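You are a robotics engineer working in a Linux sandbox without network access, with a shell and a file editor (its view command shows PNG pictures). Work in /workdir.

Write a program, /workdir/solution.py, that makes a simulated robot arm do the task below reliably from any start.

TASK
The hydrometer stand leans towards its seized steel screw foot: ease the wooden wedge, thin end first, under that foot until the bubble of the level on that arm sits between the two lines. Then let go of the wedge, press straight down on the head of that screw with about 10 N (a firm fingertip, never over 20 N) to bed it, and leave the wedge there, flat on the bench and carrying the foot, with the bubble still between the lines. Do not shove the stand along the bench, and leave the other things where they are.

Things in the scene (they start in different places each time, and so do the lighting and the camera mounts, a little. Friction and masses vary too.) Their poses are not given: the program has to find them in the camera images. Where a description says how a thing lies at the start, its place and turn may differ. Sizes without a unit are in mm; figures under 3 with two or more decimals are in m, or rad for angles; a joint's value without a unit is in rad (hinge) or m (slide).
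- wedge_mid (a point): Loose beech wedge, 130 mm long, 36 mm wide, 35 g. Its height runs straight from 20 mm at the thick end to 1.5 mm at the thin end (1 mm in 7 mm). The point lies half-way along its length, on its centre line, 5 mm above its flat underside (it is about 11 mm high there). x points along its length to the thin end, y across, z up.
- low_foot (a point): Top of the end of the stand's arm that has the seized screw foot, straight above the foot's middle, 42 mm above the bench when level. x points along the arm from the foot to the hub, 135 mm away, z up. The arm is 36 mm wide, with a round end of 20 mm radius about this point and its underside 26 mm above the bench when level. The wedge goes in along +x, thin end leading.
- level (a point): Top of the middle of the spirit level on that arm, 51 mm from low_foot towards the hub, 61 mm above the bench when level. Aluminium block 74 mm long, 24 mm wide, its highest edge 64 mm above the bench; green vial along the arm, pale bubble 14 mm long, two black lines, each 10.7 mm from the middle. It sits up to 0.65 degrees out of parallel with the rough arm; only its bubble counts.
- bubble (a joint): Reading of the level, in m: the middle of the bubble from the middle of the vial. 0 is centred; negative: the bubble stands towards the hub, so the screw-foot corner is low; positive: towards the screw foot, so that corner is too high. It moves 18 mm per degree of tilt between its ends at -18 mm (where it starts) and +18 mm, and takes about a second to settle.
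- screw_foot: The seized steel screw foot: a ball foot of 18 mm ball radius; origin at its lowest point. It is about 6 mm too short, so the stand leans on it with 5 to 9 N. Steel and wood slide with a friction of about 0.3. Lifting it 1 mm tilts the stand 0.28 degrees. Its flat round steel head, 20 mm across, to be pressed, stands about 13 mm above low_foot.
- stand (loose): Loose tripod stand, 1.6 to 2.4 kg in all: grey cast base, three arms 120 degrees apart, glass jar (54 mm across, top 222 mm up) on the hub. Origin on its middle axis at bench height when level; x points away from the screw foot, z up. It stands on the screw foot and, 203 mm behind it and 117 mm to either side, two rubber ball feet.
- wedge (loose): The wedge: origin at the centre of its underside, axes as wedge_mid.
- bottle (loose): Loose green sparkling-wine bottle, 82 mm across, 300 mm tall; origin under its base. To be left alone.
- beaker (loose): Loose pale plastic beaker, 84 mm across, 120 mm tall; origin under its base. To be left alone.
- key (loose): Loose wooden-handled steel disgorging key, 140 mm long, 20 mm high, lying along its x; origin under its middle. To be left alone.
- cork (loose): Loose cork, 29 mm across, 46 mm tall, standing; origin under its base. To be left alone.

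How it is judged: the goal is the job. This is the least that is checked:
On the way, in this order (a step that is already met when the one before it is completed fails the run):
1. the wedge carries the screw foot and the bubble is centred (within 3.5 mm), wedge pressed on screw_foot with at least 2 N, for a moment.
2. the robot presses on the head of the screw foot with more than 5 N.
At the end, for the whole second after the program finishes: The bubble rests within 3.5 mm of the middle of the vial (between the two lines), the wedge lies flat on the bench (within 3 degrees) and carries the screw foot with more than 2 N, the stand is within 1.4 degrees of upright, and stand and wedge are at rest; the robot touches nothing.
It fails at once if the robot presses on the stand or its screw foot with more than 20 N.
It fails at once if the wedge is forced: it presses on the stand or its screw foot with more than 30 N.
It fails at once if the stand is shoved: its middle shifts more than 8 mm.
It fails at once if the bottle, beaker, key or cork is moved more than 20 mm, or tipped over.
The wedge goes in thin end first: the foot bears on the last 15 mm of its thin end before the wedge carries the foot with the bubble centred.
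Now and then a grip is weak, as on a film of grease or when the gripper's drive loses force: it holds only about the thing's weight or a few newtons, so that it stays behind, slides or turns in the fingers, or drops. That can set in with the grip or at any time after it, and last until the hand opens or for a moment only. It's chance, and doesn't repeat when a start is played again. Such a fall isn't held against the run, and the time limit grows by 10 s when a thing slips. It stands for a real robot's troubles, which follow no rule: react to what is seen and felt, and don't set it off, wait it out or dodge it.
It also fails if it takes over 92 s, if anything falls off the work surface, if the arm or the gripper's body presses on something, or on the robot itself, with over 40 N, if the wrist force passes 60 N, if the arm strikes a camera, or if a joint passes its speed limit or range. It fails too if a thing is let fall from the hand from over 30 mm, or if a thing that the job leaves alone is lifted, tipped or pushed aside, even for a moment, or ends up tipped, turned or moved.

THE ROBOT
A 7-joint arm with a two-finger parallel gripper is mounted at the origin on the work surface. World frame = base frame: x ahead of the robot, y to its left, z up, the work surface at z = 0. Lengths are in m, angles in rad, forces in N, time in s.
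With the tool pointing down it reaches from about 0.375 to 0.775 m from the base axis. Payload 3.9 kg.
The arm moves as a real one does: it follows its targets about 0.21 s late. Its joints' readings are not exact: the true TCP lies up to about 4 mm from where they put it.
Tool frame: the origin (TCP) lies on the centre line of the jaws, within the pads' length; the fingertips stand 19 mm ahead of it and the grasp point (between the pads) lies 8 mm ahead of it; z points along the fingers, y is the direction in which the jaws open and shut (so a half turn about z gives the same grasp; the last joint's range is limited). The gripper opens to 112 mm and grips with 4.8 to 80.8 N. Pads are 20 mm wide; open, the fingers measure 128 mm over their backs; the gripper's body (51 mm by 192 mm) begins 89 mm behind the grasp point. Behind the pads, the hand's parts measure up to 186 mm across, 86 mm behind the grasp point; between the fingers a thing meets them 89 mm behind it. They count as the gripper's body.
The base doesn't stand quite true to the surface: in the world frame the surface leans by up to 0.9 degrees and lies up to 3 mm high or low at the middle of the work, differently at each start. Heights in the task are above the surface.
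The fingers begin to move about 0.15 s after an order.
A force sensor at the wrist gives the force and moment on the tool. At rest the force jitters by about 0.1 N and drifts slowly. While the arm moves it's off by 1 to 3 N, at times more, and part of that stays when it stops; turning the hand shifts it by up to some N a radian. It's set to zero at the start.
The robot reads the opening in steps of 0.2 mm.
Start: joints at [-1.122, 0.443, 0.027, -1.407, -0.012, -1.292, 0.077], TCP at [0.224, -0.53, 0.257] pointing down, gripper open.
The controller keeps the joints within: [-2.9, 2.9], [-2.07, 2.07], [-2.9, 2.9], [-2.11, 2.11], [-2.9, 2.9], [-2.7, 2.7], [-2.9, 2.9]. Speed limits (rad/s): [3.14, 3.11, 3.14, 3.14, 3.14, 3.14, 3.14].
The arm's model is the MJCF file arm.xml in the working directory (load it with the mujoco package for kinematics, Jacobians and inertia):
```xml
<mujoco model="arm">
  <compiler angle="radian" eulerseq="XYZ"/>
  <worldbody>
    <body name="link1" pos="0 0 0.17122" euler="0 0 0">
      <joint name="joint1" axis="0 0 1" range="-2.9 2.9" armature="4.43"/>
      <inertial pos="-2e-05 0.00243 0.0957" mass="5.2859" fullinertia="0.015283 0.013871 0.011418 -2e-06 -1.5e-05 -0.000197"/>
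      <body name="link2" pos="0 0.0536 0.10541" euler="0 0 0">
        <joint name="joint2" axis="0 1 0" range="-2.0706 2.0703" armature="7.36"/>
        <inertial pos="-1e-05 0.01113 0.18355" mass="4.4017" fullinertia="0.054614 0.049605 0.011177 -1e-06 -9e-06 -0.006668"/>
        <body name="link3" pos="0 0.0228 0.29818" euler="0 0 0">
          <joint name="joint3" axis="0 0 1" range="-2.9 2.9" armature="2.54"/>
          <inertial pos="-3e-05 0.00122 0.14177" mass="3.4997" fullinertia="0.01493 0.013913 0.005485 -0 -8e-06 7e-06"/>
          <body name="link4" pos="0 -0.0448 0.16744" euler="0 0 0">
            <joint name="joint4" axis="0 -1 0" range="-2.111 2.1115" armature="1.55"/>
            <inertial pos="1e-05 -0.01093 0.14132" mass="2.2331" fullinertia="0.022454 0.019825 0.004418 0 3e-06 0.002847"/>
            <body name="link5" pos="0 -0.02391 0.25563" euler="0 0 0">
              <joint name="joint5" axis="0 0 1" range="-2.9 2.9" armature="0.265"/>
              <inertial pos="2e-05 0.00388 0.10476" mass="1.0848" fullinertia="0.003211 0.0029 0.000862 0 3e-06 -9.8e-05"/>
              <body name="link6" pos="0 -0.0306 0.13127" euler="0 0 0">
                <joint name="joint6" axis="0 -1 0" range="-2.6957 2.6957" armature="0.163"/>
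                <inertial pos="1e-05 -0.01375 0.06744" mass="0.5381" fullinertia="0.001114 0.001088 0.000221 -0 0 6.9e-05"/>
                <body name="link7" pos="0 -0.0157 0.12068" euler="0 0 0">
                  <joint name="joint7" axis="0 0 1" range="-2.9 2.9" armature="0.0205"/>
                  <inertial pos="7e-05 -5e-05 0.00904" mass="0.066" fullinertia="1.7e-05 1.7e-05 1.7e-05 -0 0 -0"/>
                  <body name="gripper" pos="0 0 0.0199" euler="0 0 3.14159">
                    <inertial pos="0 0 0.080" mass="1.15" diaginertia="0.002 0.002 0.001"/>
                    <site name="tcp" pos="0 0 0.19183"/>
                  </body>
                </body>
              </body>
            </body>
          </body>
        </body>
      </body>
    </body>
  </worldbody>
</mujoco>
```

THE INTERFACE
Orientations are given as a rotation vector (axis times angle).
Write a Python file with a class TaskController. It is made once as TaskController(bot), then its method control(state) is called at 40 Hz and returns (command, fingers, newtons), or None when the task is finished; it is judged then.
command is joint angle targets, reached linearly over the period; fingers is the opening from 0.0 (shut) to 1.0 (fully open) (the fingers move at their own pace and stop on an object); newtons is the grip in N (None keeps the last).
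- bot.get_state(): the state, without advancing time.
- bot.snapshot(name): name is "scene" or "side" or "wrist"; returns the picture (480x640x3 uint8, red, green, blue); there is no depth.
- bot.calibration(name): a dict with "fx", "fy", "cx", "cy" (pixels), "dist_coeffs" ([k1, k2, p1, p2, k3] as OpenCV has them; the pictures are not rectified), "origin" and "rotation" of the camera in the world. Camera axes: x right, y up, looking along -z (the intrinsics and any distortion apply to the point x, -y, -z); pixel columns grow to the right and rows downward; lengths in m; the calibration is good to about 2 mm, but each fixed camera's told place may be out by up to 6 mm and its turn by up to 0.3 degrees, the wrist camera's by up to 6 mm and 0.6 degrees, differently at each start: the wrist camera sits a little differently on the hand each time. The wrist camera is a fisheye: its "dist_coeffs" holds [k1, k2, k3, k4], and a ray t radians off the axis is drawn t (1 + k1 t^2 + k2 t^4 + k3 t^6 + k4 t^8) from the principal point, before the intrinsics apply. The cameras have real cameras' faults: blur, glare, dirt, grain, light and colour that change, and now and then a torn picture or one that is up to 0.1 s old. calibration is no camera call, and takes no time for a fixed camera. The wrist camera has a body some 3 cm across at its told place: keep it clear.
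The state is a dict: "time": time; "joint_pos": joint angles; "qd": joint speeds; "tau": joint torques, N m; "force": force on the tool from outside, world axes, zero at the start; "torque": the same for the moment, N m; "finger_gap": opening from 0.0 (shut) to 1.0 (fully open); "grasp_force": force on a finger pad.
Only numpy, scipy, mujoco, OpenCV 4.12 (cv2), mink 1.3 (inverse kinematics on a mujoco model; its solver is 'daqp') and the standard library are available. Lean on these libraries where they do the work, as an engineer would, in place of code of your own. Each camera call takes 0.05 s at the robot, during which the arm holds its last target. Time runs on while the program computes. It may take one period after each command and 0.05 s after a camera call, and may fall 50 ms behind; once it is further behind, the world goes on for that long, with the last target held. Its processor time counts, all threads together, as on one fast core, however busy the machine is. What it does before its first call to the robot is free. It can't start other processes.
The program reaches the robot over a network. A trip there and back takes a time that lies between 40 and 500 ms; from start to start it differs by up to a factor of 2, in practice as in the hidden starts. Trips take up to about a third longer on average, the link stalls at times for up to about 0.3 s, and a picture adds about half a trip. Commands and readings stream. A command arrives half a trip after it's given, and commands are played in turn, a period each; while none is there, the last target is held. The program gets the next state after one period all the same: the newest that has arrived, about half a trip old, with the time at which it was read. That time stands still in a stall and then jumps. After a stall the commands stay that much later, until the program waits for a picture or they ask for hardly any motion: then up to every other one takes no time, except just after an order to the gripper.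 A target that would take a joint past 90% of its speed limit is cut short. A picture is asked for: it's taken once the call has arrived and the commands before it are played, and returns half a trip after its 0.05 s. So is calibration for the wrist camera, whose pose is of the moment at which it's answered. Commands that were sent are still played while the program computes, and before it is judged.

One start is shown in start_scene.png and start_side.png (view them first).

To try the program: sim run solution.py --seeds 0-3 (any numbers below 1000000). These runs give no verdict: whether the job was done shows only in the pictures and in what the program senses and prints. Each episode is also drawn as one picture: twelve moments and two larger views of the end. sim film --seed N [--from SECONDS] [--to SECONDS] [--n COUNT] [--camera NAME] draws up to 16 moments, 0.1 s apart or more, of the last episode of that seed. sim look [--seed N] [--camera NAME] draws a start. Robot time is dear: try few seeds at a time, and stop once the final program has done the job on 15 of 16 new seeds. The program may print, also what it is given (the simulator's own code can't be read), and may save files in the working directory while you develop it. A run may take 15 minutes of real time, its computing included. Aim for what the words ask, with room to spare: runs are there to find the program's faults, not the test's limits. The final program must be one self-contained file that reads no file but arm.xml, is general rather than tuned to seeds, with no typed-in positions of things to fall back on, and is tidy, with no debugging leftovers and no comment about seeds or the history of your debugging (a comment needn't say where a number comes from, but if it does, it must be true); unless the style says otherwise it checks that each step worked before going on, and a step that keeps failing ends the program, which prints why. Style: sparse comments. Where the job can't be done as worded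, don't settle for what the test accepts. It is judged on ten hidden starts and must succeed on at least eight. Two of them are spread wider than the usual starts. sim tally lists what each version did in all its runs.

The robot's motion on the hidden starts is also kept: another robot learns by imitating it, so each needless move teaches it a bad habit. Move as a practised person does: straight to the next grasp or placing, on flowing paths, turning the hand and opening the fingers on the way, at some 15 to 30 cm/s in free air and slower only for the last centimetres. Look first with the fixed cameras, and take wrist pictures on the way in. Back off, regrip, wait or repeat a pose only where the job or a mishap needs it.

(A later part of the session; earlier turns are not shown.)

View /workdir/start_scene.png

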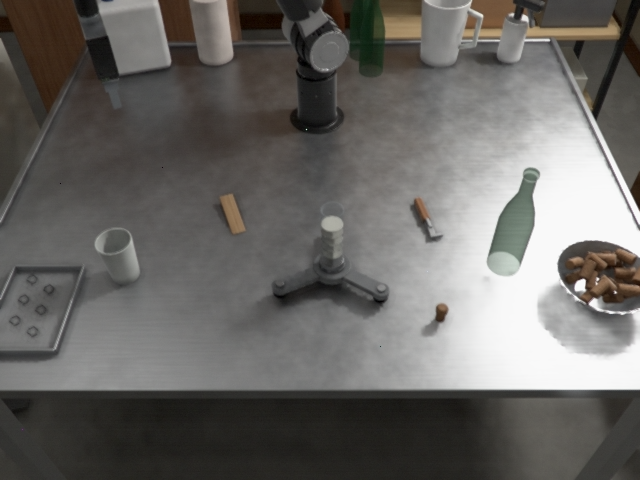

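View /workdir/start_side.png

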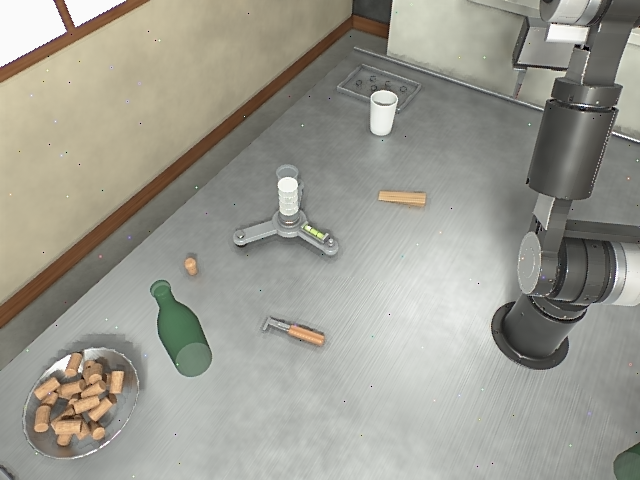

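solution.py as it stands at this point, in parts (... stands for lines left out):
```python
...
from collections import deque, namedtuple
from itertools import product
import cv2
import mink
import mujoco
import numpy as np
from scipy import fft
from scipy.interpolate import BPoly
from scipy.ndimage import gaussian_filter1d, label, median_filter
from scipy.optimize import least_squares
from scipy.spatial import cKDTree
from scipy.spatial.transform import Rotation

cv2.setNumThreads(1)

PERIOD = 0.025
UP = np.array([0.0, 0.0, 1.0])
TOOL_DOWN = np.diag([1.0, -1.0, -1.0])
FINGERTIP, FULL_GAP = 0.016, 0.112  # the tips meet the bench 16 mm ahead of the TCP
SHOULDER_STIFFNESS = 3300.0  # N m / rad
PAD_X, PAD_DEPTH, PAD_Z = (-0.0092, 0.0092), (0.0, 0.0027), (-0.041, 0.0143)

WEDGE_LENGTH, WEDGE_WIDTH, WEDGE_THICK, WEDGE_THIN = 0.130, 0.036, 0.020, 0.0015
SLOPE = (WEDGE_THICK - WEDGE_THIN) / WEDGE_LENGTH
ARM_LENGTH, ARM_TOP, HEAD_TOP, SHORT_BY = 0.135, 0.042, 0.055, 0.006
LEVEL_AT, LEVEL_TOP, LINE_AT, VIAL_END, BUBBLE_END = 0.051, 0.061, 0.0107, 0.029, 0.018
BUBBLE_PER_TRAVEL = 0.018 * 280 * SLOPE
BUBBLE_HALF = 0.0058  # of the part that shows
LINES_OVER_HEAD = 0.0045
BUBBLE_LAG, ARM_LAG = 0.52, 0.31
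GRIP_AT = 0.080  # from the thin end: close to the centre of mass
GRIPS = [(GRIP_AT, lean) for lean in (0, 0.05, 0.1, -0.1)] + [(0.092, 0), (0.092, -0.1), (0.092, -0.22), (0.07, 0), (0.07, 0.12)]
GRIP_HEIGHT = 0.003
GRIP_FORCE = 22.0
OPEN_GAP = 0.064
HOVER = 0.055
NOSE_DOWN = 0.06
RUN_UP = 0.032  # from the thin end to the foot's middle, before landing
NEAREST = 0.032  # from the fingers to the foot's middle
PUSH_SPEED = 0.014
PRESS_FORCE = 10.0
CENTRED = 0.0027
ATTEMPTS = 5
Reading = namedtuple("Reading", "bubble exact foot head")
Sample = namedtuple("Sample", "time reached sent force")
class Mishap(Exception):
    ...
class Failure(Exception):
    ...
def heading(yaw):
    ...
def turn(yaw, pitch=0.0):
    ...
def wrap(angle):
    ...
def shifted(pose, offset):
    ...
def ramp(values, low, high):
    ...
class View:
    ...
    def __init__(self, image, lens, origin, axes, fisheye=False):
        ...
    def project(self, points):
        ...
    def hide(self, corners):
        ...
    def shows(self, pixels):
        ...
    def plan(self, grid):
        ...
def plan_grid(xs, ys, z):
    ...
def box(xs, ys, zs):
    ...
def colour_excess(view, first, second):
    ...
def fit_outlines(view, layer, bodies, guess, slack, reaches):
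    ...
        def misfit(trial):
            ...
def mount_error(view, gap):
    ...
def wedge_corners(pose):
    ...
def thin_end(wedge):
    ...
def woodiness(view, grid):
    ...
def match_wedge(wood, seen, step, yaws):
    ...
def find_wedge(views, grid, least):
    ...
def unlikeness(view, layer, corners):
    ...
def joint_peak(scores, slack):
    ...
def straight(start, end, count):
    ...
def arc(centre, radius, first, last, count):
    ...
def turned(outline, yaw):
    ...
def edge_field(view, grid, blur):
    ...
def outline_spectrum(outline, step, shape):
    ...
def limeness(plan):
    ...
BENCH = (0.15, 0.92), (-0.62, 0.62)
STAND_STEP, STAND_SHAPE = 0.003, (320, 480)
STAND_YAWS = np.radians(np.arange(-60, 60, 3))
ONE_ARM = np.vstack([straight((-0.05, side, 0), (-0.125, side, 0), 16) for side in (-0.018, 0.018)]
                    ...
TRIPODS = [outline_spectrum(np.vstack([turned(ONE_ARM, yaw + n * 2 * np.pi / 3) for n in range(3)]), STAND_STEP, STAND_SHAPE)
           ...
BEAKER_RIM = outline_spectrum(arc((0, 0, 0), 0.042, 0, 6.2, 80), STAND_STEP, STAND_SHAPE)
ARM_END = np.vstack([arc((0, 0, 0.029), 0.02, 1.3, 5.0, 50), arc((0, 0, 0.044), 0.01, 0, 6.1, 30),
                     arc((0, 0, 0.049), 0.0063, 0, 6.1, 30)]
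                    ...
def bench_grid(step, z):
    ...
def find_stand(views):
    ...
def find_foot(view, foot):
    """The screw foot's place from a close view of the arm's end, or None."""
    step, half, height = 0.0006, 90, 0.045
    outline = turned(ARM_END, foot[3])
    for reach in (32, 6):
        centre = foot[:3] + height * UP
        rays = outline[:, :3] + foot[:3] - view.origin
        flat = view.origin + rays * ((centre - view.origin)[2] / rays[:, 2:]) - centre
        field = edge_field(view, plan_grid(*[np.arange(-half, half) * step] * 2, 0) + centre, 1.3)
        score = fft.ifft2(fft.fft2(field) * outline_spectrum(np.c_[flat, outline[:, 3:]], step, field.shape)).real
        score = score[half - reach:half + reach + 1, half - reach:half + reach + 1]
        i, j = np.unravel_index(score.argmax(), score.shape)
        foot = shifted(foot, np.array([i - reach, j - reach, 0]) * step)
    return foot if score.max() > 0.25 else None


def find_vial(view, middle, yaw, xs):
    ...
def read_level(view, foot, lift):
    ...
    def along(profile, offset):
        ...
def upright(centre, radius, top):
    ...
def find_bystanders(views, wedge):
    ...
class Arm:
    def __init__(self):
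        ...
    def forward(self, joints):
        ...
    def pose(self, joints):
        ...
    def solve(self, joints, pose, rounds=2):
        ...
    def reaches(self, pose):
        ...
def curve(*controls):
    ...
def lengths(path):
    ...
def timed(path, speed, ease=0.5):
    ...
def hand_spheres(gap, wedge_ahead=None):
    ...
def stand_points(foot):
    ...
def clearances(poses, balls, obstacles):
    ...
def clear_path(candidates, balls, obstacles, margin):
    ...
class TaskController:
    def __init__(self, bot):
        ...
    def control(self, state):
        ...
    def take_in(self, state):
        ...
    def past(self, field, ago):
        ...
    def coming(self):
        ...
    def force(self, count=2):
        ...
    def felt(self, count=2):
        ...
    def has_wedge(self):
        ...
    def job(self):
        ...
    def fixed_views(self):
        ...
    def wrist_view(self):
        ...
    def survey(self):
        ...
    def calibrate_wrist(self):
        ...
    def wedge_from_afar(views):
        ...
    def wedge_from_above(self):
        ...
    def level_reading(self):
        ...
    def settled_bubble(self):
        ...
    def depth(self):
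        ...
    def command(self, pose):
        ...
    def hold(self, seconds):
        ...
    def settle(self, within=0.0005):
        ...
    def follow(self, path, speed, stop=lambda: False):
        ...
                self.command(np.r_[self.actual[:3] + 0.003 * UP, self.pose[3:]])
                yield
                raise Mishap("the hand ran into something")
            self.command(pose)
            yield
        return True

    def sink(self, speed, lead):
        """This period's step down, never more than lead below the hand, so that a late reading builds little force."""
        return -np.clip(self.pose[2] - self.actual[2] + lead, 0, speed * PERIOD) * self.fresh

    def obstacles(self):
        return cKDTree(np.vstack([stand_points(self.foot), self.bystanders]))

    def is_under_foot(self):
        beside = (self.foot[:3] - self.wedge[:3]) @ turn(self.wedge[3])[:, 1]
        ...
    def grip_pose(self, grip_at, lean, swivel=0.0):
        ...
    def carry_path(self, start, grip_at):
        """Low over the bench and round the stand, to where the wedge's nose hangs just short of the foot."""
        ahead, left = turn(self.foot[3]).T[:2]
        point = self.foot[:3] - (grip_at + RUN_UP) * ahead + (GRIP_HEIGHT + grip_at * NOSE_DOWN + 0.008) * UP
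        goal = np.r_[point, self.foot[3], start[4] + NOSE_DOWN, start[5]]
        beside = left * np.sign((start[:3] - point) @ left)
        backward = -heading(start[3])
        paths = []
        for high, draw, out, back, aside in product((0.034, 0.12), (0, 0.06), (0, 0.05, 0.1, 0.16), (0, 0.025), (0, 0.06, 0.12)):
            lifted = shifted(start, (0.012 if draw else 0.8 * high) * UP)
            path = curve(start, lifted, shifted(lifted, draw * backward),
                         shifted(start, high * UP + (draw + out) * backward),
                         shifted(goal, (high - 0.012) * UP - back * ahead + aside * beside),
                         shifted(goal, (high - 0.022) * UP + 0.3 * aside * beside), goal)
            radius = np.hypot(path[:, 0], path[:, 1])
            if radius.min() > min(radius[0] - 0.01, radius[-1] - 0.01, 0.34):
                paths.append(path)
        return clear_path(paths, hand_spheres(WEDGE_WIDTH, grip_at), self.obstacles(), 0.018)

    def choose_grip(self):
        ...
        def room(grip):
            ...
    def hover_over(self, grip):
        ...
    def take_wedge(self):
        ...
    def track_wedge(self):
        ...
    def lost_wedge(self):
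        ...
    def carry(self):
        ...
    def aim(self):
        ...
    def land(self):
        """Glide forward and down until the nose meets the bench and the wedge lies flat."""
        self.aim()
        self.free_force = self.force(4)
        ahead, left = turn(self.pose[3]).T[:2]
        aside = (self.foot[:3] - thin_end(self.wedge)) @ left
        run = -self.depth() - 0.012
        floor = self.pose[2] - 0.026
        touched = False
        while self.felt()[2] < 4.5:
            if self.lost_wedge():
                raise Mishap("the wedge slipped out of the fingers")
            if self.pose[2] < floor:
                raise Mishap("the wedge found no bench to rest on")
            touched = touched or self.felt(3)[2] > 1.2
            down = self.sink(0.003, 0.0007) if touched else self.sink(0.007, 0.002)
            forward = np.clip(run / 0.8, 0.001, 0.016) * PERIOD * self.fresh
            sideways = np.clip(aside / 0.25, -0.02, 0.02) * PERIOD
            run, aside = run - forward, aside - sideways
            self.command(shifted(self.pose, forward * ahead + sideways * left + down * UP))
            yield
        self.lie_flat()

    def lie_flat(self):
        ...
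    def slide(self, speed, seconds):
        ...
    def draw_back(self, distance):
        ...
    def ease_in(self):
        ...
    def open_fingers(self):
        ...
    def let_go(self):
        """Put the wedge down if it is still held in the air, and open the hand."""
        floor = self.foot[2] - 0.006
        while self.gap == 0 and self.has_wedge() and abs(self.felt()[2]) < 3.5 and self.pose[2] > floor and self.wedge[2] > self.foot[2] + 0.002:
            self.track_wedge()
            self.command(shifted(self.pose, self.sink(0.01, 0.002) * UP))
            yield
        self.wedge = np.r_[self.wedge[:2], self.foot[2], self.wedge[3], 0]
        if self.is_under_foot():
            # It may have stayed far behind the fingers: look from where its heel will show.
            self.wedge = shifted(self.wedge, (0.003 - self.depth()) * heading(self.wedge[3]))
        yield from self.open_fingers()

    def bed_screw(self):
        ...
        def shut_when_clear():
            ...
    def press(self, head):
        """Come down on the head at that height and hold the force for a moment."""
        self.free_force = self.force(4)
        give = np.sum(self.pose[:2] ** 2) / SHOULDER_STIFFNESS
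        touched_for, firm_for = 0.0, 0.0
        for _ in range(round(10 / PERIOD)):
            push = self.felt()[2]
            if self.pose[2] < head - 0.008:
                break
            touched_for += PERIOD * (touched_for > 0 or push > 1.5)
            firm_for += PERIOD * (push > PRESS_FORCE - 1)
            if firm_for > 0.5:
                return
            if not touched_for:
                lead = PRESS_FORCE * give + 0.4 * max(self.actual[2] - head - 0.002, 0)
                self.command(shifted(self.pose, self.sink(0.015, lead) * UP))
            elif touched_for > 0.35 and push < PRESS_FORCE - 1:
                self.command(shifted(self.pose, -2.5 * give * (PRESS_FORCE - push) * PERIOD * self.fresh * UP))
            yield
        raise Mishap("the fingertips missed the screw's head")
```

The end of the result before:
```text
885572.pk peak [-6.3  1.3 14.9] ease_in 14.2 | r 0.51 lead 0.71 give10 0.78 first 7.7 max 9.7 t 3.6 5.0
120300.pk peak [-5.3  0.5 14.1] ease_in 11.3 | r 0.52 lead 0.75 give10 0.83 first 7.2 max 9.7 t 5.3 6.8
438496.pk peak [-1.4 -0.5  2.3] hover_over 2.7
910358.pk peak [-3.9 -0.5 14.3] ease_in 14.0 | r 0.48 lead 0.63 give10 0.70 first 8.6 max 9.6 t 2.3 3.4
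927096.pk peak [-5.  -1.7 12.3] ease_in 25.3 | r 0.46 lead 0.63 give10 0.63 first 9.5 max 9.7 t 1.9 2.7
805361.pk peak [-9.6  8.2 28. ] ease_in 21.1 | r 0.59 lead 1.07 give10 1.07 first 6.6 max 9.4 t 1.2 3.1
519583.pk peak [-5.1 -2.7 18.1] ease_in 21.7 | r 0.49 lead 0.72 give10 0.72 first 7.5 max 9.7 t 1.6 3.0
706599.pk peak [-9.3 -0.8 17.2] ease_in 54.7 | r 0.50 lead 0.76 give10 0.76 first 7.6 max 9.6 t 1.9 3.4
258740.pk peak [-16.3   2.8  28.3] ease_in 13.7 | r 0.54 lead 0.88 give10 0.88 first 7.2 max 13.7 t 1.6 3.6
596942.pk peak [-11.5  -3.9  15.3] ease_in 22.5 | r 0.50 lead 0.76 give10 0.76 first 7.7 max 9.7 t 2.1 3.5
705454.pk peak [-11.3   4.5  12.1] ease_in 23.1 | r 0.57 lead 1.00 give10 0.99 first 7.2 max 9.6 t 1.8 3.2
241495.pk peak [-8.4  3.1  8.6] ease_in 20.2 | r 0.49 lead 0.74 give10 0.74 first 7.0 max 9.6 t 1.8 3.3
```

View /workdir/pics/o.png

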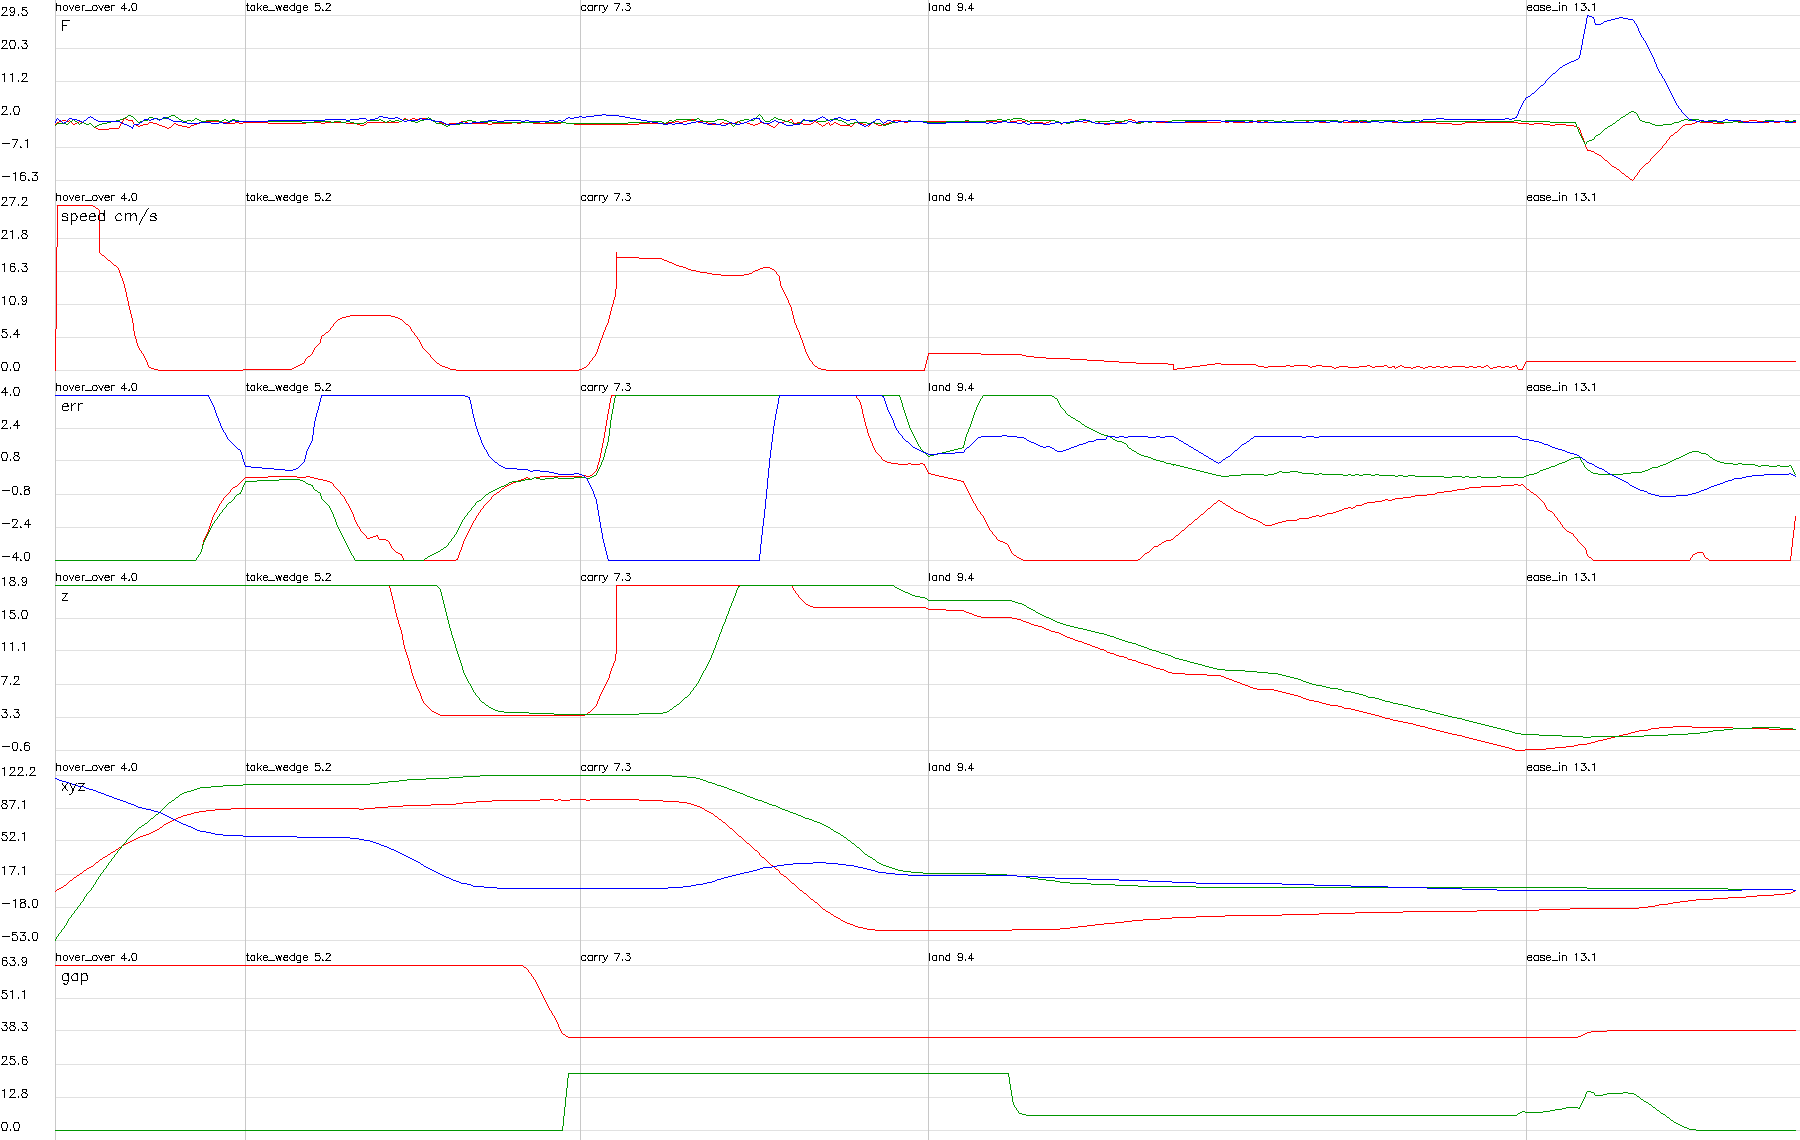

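```bash
cd /workdir; python - <<'E'
s=open('solution.py').read()
def rep(a,b):
    global s
    assert s.count(a)==1,a
    s=s.replace(a,b)
rep('''    def sink(self, speed, lead):
        """This period's step down, never more than lead below the hand, so that a late reading builds little force."""
        return -np.clip(self.pose[2] - self.actual[2] + lead, 0, speed * PERIOD) * self.fresh
''','''    def give(self):
        """How far the arm yields upwards per newton."""
        return np.sum(self.pose[:2] ** 2) / SHOULDER_STIFFNESS

    def sink(self, speed, newtons, clear=0.0):
        """This period's step down. However late a touch is felt, the target leads the hand by only about that force."""
        lead = newtons * self.give() + 0.4 * max(clear, 0)
        return -np.clip(self.pose[2] - self.actual[2] + lead, 0, speed * PERIOD) * self.fresh
''')
rep("SHOULDER_STIFFNESS = 3300.0","SHOULDER_STIFFNESS = 2600.0")
rep("self.sink(0.003, 0.0007) if touched else self.sink(0.007, 0.002)","self.sink(0.004, 11) if touched else self.sink(0.007, 25)")
rep('''            yield
        self.lie_flat()
''','''            yield
        self.command(shifted(self.pose, max(self.actual[2] - self.pose[2] - 8 * self.give(), 0) * UP))
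        self.lie_flat()
''')
rep("self.sink(0.01, 0.002)","self.sink(0.01, 20)")
rep("grip_at * NOSE_DOWN + 0.008","grip_at * NOSE_DOWN + 0.006")
rep("        give = np.sum(self.pose[:2] ** 2) / SHOULDER_STIFFNESS\n","")
rep('''                lead = PRESS_FORCE * give + 0.4 * max(self.actual[2] - head - 0.002, 0)
                self.command(shifted(self.pose, self.sink(0.015, lead) * UP))
            elif touched_for > 0.35 and push < PRESS_FORCE - 1:
                self.command(shifted(self.pose, -2.5 * give * (PRESS_FORCE - push) * PERIOD * self.fresh * UP))
''','''                self.command(shifted(self.pose, self.sink(0.015, PRESS_FORCE, self.actual[2] - head - 0.002) * UP))
            elif touched_for > 0.4 and not firm:
                self.command(shifted(self.pose, -2 * self.give() * (PRESS_FORCE - push) * PERIOD * self.fresh * UP))
''')
rep("            firm_for += PERIOD * (push > PRESS_FORCE - 1)\n","            firm = push > 0.85 * PRESS_FORCE\n            firm_for += PERIOD * firm\n")
rep("for reach in (32, 6):","for reach in (38, 6):")
rep("step, half, height = 0.0006, 90, 0.045","step, half, height = 0.0006, 96, 0.045")
open('solution.py','w').write(s)
E
sed -n '1,75p;505,1000p' solution.py; awk 'length>130' solution.py | wc -l
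```

```text
"""Level the hydrometer stand: ease the wedge under its screw foot, let go, and bed the screw.

A hand pose is (x, y, z, yaw, lean, swivel): the point between the fingertips, the heading of the camera's
side of the hand, its nose-down lean, and the angle of joint 3.
A wedge pose is (x, y, z, yaw, pitch) of the middle of its underside.
"""
from collections import deque, namedtuple
from itertools import product

import cv2
import mink
import mujoco
import numpy as np
from scipy import fft
from scipy.interpolate import BPoly
from scipy.ndimage import gaussian_filter1d, label, median_filter
from scipy.optimize import least_squares
from scipy.spatial import cKDTree
from scipy.spatial.transform import Rotation

cv2.setNumThreads(1)

PERIOD = 0.025
UP = np.array([0.0, 0.0, 1.0])
TOOL_DOWN = np.diag([1.0, -1.0, -1.0])
FINGERTIP, FULL_GAP = 0.016, 0.112  # the tips meet the bench 16 mm ahead of the TCP
SHOULDER_STIFFNESS = 2600.0  # N m / rad
PAD_X, PAD_DEPTH, PAD_Z = (-0.0092, 0.0092), (0.0, 0.0027), (-0.041, 0.0143)

WEDGE_LENGTH, WEDGE_WIDTH, WEDGE_THICK, WEDGE_THIN = 0.130, 0.036, 0.020, 0.0015
SLOPE = (WEDGE_THICK - WEDGE_THIN) / WEDGE_LENGTH
ARM_LENGTH, ARM_TOP, HEAD_TOP, SHORT_BY = 0.135, 0.042, 0.055, 0.006
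LEVEL_AT, LEVEL_TOP, LINE_AT, VIAL_END, BUBBLE_END = 0.051, 0.061, 0.0107, 0.029, 0.018
BUBBLE_PER_TRAVEL = 0.018 * 280 * SLOPE
BUBBLE_HALF = 0.0058  # of the part that shows
LINES_OVER_HEAD = 0.0045
BUBBLE_LAG, ARM_LAG = 0.52, 0.31

GRIP_AT = 0.080  # from the thin end: close to the centre of mass
GRIPS = [(GRIP_AT, lean) for lean in (0, 0.05, 0.1, -0.1)] + [(0.092, 0), (0.092, -0.1), (0.092, -0.22), (0.07, 0), (0.07, 0.12)]
GRIP_HEIGHT = 0.003
GRIP_FORCE = 22.0
OPEN_GAP = 0.064
HOVER = 0.055
NOSE_DOWN = 0.06
RUN_UP = 0.032  # from the thin end to the foot's middle, before landing
NEAREST = 0.032  # from the fingers to the foot's middle
PUSH_SPEED = 0.014
PRESS_FORCE = 10.0
CENTRED = 0.0027
ATTEMPTS = 5

Reading = namedtuple("Reading", "bubble exact foot head")
Sample = namedtuple("Sample", "time reached sent force")


class Mishap(Exception):
    """A step went wrong in a way that a fresh grip can mend."""


class Failure(Exception):
    """The job cannot go on."""


def heading(yaw):
    return np.array([np.cos(yaw), np.sin(yaw), 0.0])


def turn(yaw, pitch=0.0):
    c, s, cp, sp = np.cos(yaw), np.sin(yaw), np.cos(pitch), np.sin(pitch)
    return np.array([[c * cp, -s, c * sp], [s * cp, c, s * sp], [-sp, 0.0, cp]])


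def wrap(angle):
    return (angle + np.pi) % (2 * np.pi) - np.pi
        return joints[3] > -2.05 and abs(joints[6]) < 2.8 and np.linalg.norm(self.pose(joints)[:3] - pose[:3]) < 0.001


def curve(*controls):
    return BPoly(np.array(controls)[:, None], [0, 1])(np.linspace(0, 1, 121))


def lengths(path):
    """Distance along a path of poses, turns counting too."""
    return np.r_[0, np.cumsum(np.linalg.norm(np.diff(path, axis=0) * [1, 1, 1, 0.15, 0.15, 0.1], axis=1) + 1e-9)]


def timed(path, speed, ease=0.5):
    """One pose per period along the path, easing in and out."""
    distance = lengths(path)
    cruise = max(int(distance[-1] / speed / PERIOD), int(0.4 / PERIOD))
    travel = np.cumsum(np.convolve(np.ones(cruise), np.hanning(int(ease / PERIOD))[1:-1]))
    return np.array([np.interp(travel / travel[-1] * distance[-1], distance, column) for column in path.T]).T


def hand_spheres(gap, wedge_ahead=None):
    """(x, y, z, radius) of balls that cover the hand and the wedge in it, about the point between the fingertips."""
    balls = [(0, side * (gap / 2 + out), z, radius) for side in (-1, 1)
             for out, z, radius in ((0.003, 0.008, 0.011), (0.004, 0.028, 0.012), (0.006, 0.05, 0.014), (0.012, 0.078, 0.02))]
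    balls += [(x, y, z, 0.02) for x in (-0.011, 0.011) for y in np.linspace(-0.08, 0.08, 7) for z in (0.112, 0.14, 0.168)]
    balls.append((0.083, 0.017, 0.189, 0.022))
    if wedge_ahead is not None:
        balls += [(wedge_ahead - x, y, 0.005, 0.011) for x in np.linspace(0.009, WEDGE_LENGTH - 0.009, 8) for y in (-0.009, 0.009)]
    return np.array(balls)


def stand_points(foot):
    """Points over the stand's outside."""
    parts = [upright((0, 0), 0.027, 0.222), upright((0, 0), 0.05, 0.05)]
    for n in range(3):
        parts += [turned(ONE_ARM, n * 2 * np.pi / 3)[:, :3] + z * UP for z in (0.022, 0.032, ARM_TOP)]
        parts.append(upright(-ARM_LENGTH * heading(n * 2 * np.pi / 3), 0.012, HEAD_TOP))
    parts.append(box(np.linspace(-0.121, -0.047, 10), (-0.012, 0, 0.012), [0.064]))
    return (np.vstack(parts) + [ARM_LENGTH, 0, 0]) @ turn(foot[3]).T + foot[:3]


def clearances(poses, balls, obstacles):
    centres = np.array([balls[:, :3] @ turn(pose[3], pose[4]).T + pose[:3] for pose in poses])
    return np.minimum((obstacles.query(centres, distance_upper_bound=0.06)[0] - balls[:, 3]).min(1), 0.04)


def clear_path(candidates, balls, obstacles, margin):
    """The lowest, shortest path that keeps the margin, or as much of it as its ends do; failing that, the roomiest."""
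    best, least = None, np.inf
    for path in sorted(candidates, key=lambda path: lengths(path)[-1] + 3 * max(path[:, 2].max(), 0.05)):
        room = clearances(path[::3], balls, obstacles)
        distance = lengths(path[::3])
        wanted = np.minimum(room[0] + 0.08 * distance, room[-1] + 0.08 * (distance[-1] - distance))
        shortfall = np.max(np.minimum(wanted, margin) - room)
        if shortfall < 0.002:
            return path
        if shortfall < least and np.all(room > np.minimum(wanted - 0.006, 0.001)):
            best, least = path, shortfall
    if best is None:
        raise Failure("there is no clear way past the things on the bench")
    return best


# ---------------------------------------------------------------- the job

class TaskController:
    def __init__(self, bot):
        self.arm = Arm()
        self.bot = bot
        self.gap, self.grip_force = FULL_GAP, GRIP_FORCE
        self.pose = None
        self.aligned = self.foot_seen = False
        self.head_heights = deque(maxlen=3)
        self.history = deque(maxlen=120)
        self.steps = self.job()

    def control(self, state):
        self.take_in(state)
        try:
            next(self.steps)
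        except StopIteration:
            return None
        except Failure as why:
            print(f"Stopped: {why}")
            return None
        return self.joints, self.gap / FULL_GAP, self.grip_force

    def take_in(self, state):
        self.fresh = not self.history or state["time"] > self.history[-1].time
        self.state, self.actual = state, self.arm.pose(state["joint_pos"])
        if self.fresh:
            sent = self.actual if self.pose is None else self.pose
            self.history.append(Sample(state["time"], self.actual[:3], sent[:3], state["force"]))

    def past(self, field, ago):
        """A recorded point as it was so many seconds ago."""
        times = [sample.time for sample in self.history]
        points = np.array([getattr(sample, field) for sample in self.history])
        return np.array([np.interp(times[-1] - ago, times, column) for column in points.T]).T

    def coming(self):
        """Where the hand will stop: under load it stays short of its targets, so count on from where it is."""
        return self.actual[:3] + self.pose[:3] - self.past("sent", ARM_LAG)

    def force(self, count=2):
        return np.mean([sample.force for sample in list(self.history)[-count:]], 0)

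    def felt(self, count=2):
        return self.force(count) - self.free_force

    def has_wedge(self):
        return abs(self.state["finger_gap"] * FULL_GAP - WEDGE_WIDTH) < 0.004

    def job(self):
        self.survey()
        for _ in range(ATTEMPTS):
            try:
                lined_up = yield from self.take_wedge()
                if not lined_up:
                    yield from self.carry()
                    yield from self.land()
                yield from self.ease_in()
                yield from self.bed_screw()
                return
            except Mishap as what:
                print(f"At {self.state['time']:.1f} s {what}")
                yield from self.let_go()
        raise Failure(f"the stand is not level after {ATTEMPTS} grips")

    # ---- pictures

    def fixed_views(self):
        views = []
        for name in ("scene", "side"):
            lens = self.bot.calibration(name)
            views.append(View(self.bot.snapshot(name), lens, lens["origin"], Rotation.from_rotvec(lens["rotation"]).as_matrix()))
        return views

    def wrist_view(self):
        image = self.bot.snapshot("wrist")
        self.take_in(self.bot.get_state())
        tcp, axes = self.arm.forward(self.state["joint_pos"])
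        view = View(image, self.lens, tcp + axes @ self.mount, axes @ self.mount_axes, fisheye=True)
        inner = self.state["finger_gap"] * FULL_GAP / 2 - 0.001
        for side in (-1, 1):
            view.hide(box((-0.011, 0.011), (side * inner, side * (inner + 0.012)), (FINGERTIP, -0.04)) @ axes.T + tcp)
            view.hide(box((-0.014, 0.014), (side * inner, side * (inner + 0.03)), (-0.035, -0.08)) @ axes.T + tcp)
        for y in np.arange(-0.1, 0.1, 0.02):
            view.hide(box((0.018, -0.06), (y, y + 0.02), [-0.08]) @ axes.T + tcp)
        return view

    def survey(self):
        self.joints = np.array(self.state["joint_pos"])
        self.pose = self.actual.copy()
        self.free_force = self.force()
        self.calibrate_wrist()
        for _ in range(3):
            views = self.fixed_views()
            self.wedge, self.foot = self.wedge_from_afar(views), find_stand(views)
            if self.wedge is not None and self.foot is not None:
                self.bystanders = find_bystanders(views, self.wedge)
                return
        raise Failure("the fixed cameras do not show the " + ("wedge" if self.wedge is None else "stand"))

    def calibrate_wrist(self):
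        self.lens = self.bot.calibration("wrist")
        tcp, axes = self.arm.forward(self.joints)
        self.mount = axes.T @ (self.lens["origin"] - tcp)
        self.mount_axes = axes.T @ Rotation.from_rotvec(self.lens["rotation"]).as_matrix()
        for _ in range(3):
            view = View(self.bot.snapshot("wrist"), self.lens, self.mount, self.mount_axes, fisheye=True)
            error, support = mount_error(view, self.state["finger_gap"] * FULL_GAP)
            if support > 0.5:
                self.mount = self.mount + error
                return
        raise Failure("the wrist camera does not show the finger pads")

    @staticmethod
    def wedge_from_afar(views):
        ways = find_wedge(views, bench_grid(0.004, 0.008), 0.55)
        if ways is None:
            return None
        fits = min(ways, key=lambda way: sum(np.log(unlike + 0.01) for _, _, unlike in way))
        return np.average([pose for pose, _, _ in fits], 0, [1 / (unlike + 0.01) for _, _, unlike in fits])

    def wedge_from_above(self):
        grid = plan_grid(*[np.arange(-0.16, 0.16, 0.004)] * 2, 0.008) + [*self.actual[:2], self.wedge[2]]
        hub = self.foot[:3] + ARM_LENGTH * heading(self.foot[3])
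        for _ in range(3):
            view = self.wrist_view()
            for n in range(3):
                view.hide(box((-ARM_LENGTH - 0.026, 0), (-0.03, 0.03), (0.02, 0.045)) @ turn(self.foot[3] + n * 2 * np.pi / 3).T + hub)
            for pixel in view.project(self.bystanders[self.bystanders[:, 2] < 0.05]).astype(int).tolist():
                cv2.circle(view.hidden, pixel, 16, 1, -1)
            ways = find_wedge([view], grid, 0.2)
            if ways is None:
                continue
            # From above the two ends look much alike, so keep the way round that is known.
            pose, support, _ = max((fit for way in ways for fit in way), key=lambda fit: np.cos(fit[0][3] - self.wedge[3]))
            if support > 0.75:
                return pose
        return None

    def level_reading(self):
        lift = WEDGE_THIN + SLOPE * self.depth()
        reading = read_level(self.wrist_view(), self.foot, max(lift, 0))
        if reading is None:
            return None
        self.foot = reading.foot
        if reading.head is not None:
            self.head_heights.append(reading.head)
        return reading

    def settled_bubble(self):
        """The bubble's place once two pictures agree on it."""
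        last = None
        for _ in range(8):
            reading = self.level_reading()
            if reading is not None and reading.exact:
                if last is not None and abs(reading.bubble - last) < 0.0005:
                    return reading.bubble
                last = reading.bubble
            yield from self.hold(0.1)
        raise Failure("the level cannot be read")

    def depth(self):
        """How far the thin end is past the foot's middle."""
        return (thin_end(self.wedge) - self.foot[:3]) @ heading(self.wedge[3])

    # ---- motions

    def command(self, pose):
        self.pose = np.array(pose)
        self.joints = self.arm.solve(self.joints, self.pose)

    def hold(self, seconds):
        for _ in range(round(seconds / PERIOD)):
            yield

    def settle(self, within=0.0005):
        for _ in range(60):
            if np.linalg.norm(self.coming() - self.past("reached", 0.05)) < within:
                break
            yield

    def follow(self, path, speed, stop=lambda: False):
        """Run along the path; returns False if stop() cut it short."""
        poses = timed(path, speed)
        start_force = self.force()
        for n, pose in enumerate(poses):
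            if stop():
                for ahead in n - 1 + np.cumsum(np.linspace(1, 0, 8)):
                    self.command([np.interp(ahead, np.arange(len(poses)), column) for column in poses.T])
                    yield
                return False
            if np.linalg.norm(self.force(3)) > np.linalg.norm(start_force) + 25:
                self.command(np.r_[self.actual[:3] + 0.003 * UP, self.pose[3:]])
                yield
                raise Mishap("the hand ran into something")
            self.command(pose)
            yield
        return True

    def give(self):
        """How far the arm yields upwards per newton."""
        return np.sum(self.pose[:2] ** 2) / SHOULDER_STIFFNESS

    def sink(self, speed, newtons, clear=0.0):
        """This period's step down. However late a touch is felt, the target leads the hand by only about that force."""
        lead = newtons * self.give() + 0.4 * max(clear, 0)
        return -np.clip(self.pose[2] - self.actual[2] + lead, 0, speed * PERIOD) * self.fresh

    def obstacles(self):
        return cKDTree(np.vstack([stand_points(self.foot), self.bystanders]))

    def is_lined_up(self):
        """Whether the wedge lies under the foot, or so that a straight push takes it there."""
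        beside = (self.foot[:3] - self.wedge[:3]) @ turn(self.wedge[3])[:, 1]
        on_course = abs(beside) < (0.014 if self.depth() > -0.009 else 0.006) and abs(wrap(self.wedge[3] - self.foot[3])) < 0.4
        return self.foot_seen and on_course and -0.04 < self.depth() < 0.09

    def grip_pose(self, grip_at, lean, swivel=0.0):
        point = self.wedge[:3] + (WEDGE_LENGTH / 2 - grip_at) * heading(self.wedge[3]) + (GRIP_HEIGHT + 0.01 * abs(lean)) * UP
        bearing = np.arctan2(point[1], point[0])
        return np.r_[point, bearing + wrap(self.wedge[3] - bearing), lean, swivel]

    def carry_path(self, start, grip_at):
        """Low over the bench and round the stand, to where the wedge's nose hangs just short of the foot."""
        ahead, left = turn(self.foot[3]).T[:2]
        point = self.foot[:3] - (grip_at + RUN_UP) * ahead + (GRIP_HEIGHT + grip_at * NOSE_DOWN + 0.006) * UP
        goal = np.r_[point, self.foot[3], start[4] + NOSE_DOWN, start[5]]
        beside = left * np.sign((start[:3] - point) @ left)
        backward = -heading(start[3])
        paths = []
        for high, draw, out, back, aside in product((0.034, 0.12), (0, 0.06), (0, 0.05, 0.1, 0.16), (0, 0.025), (0, 0.06, 0.12)):
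            lifted = shifted(start, (0.012 if draw else 0.8 * high) * UP)
            path = curve(start, lifted, shifted(lifted, draw * backward),
                         shifted(start, high * UP + (draw + out) * backward),
                         shifted(goal, (high - 0.012) * UP - back * ahead + aside * beside),
                         shifted(goal, (high - 0.022) * UP + 0.3 * aside * beside), goal)
            radius = np.hypot(path[:, 0], path[:, 1])
            if radius.min() > min(radius[0] - 0.01, radius[-1] - 0.01, 0.34):
                paths.append(path)
        return clear_path(paths, hand_spheres(WEDGE_WIDTH, grip_at), self.obstacles(), 0.018)

    def choose_grip(self):
        """(place along the wedge, lean, swivel): the plainest grip that has room and keeps the whole job within reach."""
        lined_up, obstacles = self.is_lined_up(), self.obstacles()
        grips = [(np.clip(self.depth() + 0.05, GRIP_AT, 0.115), lean) for lean in (0, 0.06, 0.12)] if lined_up else GRIPS

        def room(grip):
            pose = self.grip_pose(*grip)
            return min(clearances([pose, shifted(pose, HOVER * UP)], hand_spheres(OPEN_GAP), obstacles).min(), 0.018)

        for grip_at, lean in sorted(grips, key=room, reverse=True):
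            poses = [self.grip_pose(grip_at, lean)]
            if not lined_up:
                path = self.carry_path(poses[0], grip_at)
                poses = [path[np.hypot(path[:, 0], path[:, 1]).argmin()], path[-1], poses[0]]
            for swivel in np.arange(0, -1.3, -0.2):
                if all(self.arm.reaches(np.r_[pose[:5], swivel]) for pose in poses):
                    return grip_at, lean, swivel
        raise Failure("the wedge or the foot is out of reach")

    def hover_over(self, grip):
        start, goal = self.pose, shifted(grip, HOVER * UP - 0.012 * heading(grip[3]))
        rise, fall = max(goal[2] - start[2], 0), max(start[2] - goal[2], 0)
        inward = -heading(np.arctan2(self.foot[1], self.foot[0]))
        paths = [curve(start, shifted(start, (rise > 0) * (rise + high) * UP), shifted((start + goal) / 2, high * UP + back * inward),
                       shifted(goal, (high + 0.3 * fall) * UP + back * inward / 2), goal)
                 for high, back in product((0, 0.05, 0.12, 0.25), (0, 0.06))]
        self.gap = OPEN_GAP
        yield from self.follow(clear_path(paths, hand_spheres(OPEN_GAP), self.obstacles(), 0.03), 0.28)
        yield from self.settle()

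    def take_wedge(self):
        """Grip the wedge by its sides; returns whether it is lined up with the foot already."""
        for _ in range(4):
            yield from self.hover_over(self.grip_pose(*self.choose_grip()))
            seen = self.wedge_from_above()
            if seen is None:
                self.wedge = self.wedge_from_afar(self.fixed_views())
                if self.wedge is None:
                    raise Failure("the wedge is nowhere to be seen")
                continue
            near = np.linalg.norm(seen[:2] - self.wedge[:2]) < 0.05 and abs(wrap(seen[3] - self.wedge[3])) < 0.35
            if near and not self.aligned:
                # The fixed cameras are out by much the same for everything on the bench.
                error = (seen[:3] - self.wedge[:3]) * [0.8, 0.5, 0]
                self.foot, self.bystanders = shifted(self.foot, error), self.bystanders + error
            self.wedge, self.aligned = seen, True
            if near:
                break
        else:
            raise Failure("the wrist camera cannot make out the wedge")
        lined_up = self.is_lined_up()
        if lined_up:
            self.wedge[2] = max(self.wedge[2] + 0.001, self.foot[2] - 0.002)
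        self.foot[2] = self.wedge[2]
        self.grip_at, lean, swivel = self.choose_grip()
        goal = self.grip_pose(self.grip_at, lean, min(swivel, self.pose[5]))
        if clearances([goal], hand_spheres(OPEN_GAP), self.obstacles())[0] < 0.008:
            self.gap = WEDGE_WIDTH + 0.012
            if clearances([goal], hand_spheres(self.gap), self.obstacles())[0] < -0.004:
                raise Failure("there is no room for the hand at the wedge")
        self.free_force = self.force(4)
        yield from self.follow(curve(self.pose, shifted(goal, 0.03 * UP - 0.01 * heading(goal[3])), goal), 0.09)
        yield from self.settle(0.003)
        self.gap, self.grip_force = 0.0, GRIP_FORCE
        closed_for = 0
        for _ in range(60):
            yield
            closed_for = closed_for + self.fresh if self.has_wedge() else 0
            if closed_for > 4:
                break
        else:
            raise Mishap("the fingers missed the wedge")
        hand = self.actual
        level = (self.wedge[:3] - hand[:3]) @ turn(hand[3]) * [1, 0, 1]
        self.in_hand = level @ turn(0, hand[4]), hand[4]
        return lined_up

    def track_wedge(self):
        offset, lean = self.in_hand
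        hand = self.actual
        self.wedge = np.r_[hand[:3] + turn(hand[3], hand[4]) @ offset, hand[3], hand[4] - lean]

    def lost_wedge(self):
        if self.has_wedge():
            self.track_wedge()
        return not self.has_wedge()

    def carry(self):
        arrived = yield from self.follow(self.carry_path(self.pose, self.grip_at), 0.2, self.lost_wedge)
        yield from self.settle()
        if not arrived or self.lost_wedge():
            raise Mishap("the wedge slipped out of the fingers")

    def aim(self):
        """Check the wedge in the fingers and find the foot, in one picture."""
        for _ in range(3):
            view = self.wrist_view()
            self.track_wedge()
            foot = find_foot(view, self.foot)
            view.hidden[int(view.project(self.actual[:3] + 0.02 * heading(self.actual[3]))[1]):] = 1
            wedge, support = fit_outlines(view, colour_excess(view, 0, 2), wedge_corners, self.wedge,
                                             [0.004, 0.002, 0.001, 0.02, 0.02], (20, 6, 3))
            held = support > 0.8 and np.linalg.norm(thin_end(wedge) - thin_end(self.wedge)) < 0.005
            if held and foot is not None:
                self.foot, self.foot_seen = foot, True
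                return
        if not held:
            raise Mishap("the wedge moved in the fingers")
        raise Failure("the wrist camera cannot make out the screw foot")

    def land(self):
        """Glide forward and down until the nose meets the bench and the wedge lies flat."""
        self.aim()
        self.free_force = self.force(4)
        ahead, left = turn(self.pose[3]).T[:2]
        aside = (self.foot[:3] - thin_end(self.wedge)) @ left
        run = -self.depth() - 0.012
        floor = self.pose[2] - 0.026
        touched = False
        while self.felt()[2] < 4.5:
            if self.lost_wedge():
                raise Mishap("the wedge slipped out of the fingers")
            if self.pose[2] < floor:
                raise Mishap("the wedge found no bench to rest on")
            touched = touched or self.felt(3)[2] > 1.2
            down = self.sink(0.004, 11) if touched else self.sink(0.007, 25)
            forward = np.clip(run / 0.8, 0.001, 0.016) * PERIOD * self.fresh
            sideways = np.clip(aside / 0.25, -0.02, 0.02) * PERIOD
            run, aside = run - forward, aside - sideways
            self.command(shifted(self.pose, forward * ahead + sideways * left + down * UP))
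            yield
        self.command(shifted(self.pose, max(self.actual[2] - self.pose[2] - 8 * self.give(), 0) * UP))
        self.lie_flat()

    def lie_flat(self):
        """Note that the wedge now lies flat in the fingers, which also gives the bench's height here."""
        offset, lean = self.in_hand
        hand = self.actual
        level = turn(0, lean) @ offset
        self.in_hand = turn(0, hand[4]).T @ level, hand[4]
        self.track_wedge()
        self.foot[2] = self.wedge[2]

    def slide(self, speed, seconds):
        """Push the wedge on, keeping it lightly pressed to the bench."""
        ahead = heading(self.pose[3])
        for _ in range(round(seconds / PERIOD)):
            if self.lost_wedge():
                raise Mishap("the wedge slipped out of the fingers")
            felt = self.felt()
            if -felt @ ahead > 15 + 0.5 * max(felt[2], 0):
                raise Mishap("the wedge jammed")
            rise = np.clip(0.00018 * (felt[2] - 3), -0.0012, 0.35 * speed)
            self.command(shifted(self.pose, (speed * ahead + rise * UP) * PERIOD * self.fresh))
            yield

    def draw_back(self, distance):
        """Ease the wedge out with its heel a little raised, then lay it flat again."""
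        ahead = heading(self.pose[3])
        start = self.actual[:3]
        for _ in range(round(6 / PERIOD)):
            if (start - self.actual[:3]) @ ahead > distance:
                break
            rise = 0.008 if self.felt()[2] > 0 else 0.0
            self.command(shifted(self.pose, (rise * UP - 0.008 * ahead * (rise == 0)) * PERIOD * self.fresh))
            yield
        for _ in range(round(6 / PERIOD)):
            if self.felt()[2] > 4.5:
                break
            self.command(shifted(self.pose, (0.003 * ahead - 0.003 * UP) * PERIOD * self.fresh))
            yield

    def ease_in(self):
        """Push the wedge in, watching the bubble, until the bubble rests in the middle."""
        ahead = heading(self.pose[3])
        self.track_wedge()
        goal = self.actual[:3] @ ahead + max(0.013 - self.depth(), 0)
        while goal - self.coming() @ ahead > 0.003:
            yield from self.slide(PUSH_SPEED, PERIOD)
        agos = np.arange(0, 1.6, 0.05)
        first_goal, first_foot, misses, draws = None, None, 0, 0
        for _ in range(50):
            reading = self.level_reading()
            limit = self.foot[:3] @ ahead - NEAREST
            coming = self.coming() @ ahead
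            if reading is None or (first_goal is not None and not reading.exact):
                misses += 1
                if misses > 5:
                    raise Mishap("the level could not be read")
            else:
                misses = 0
6
```

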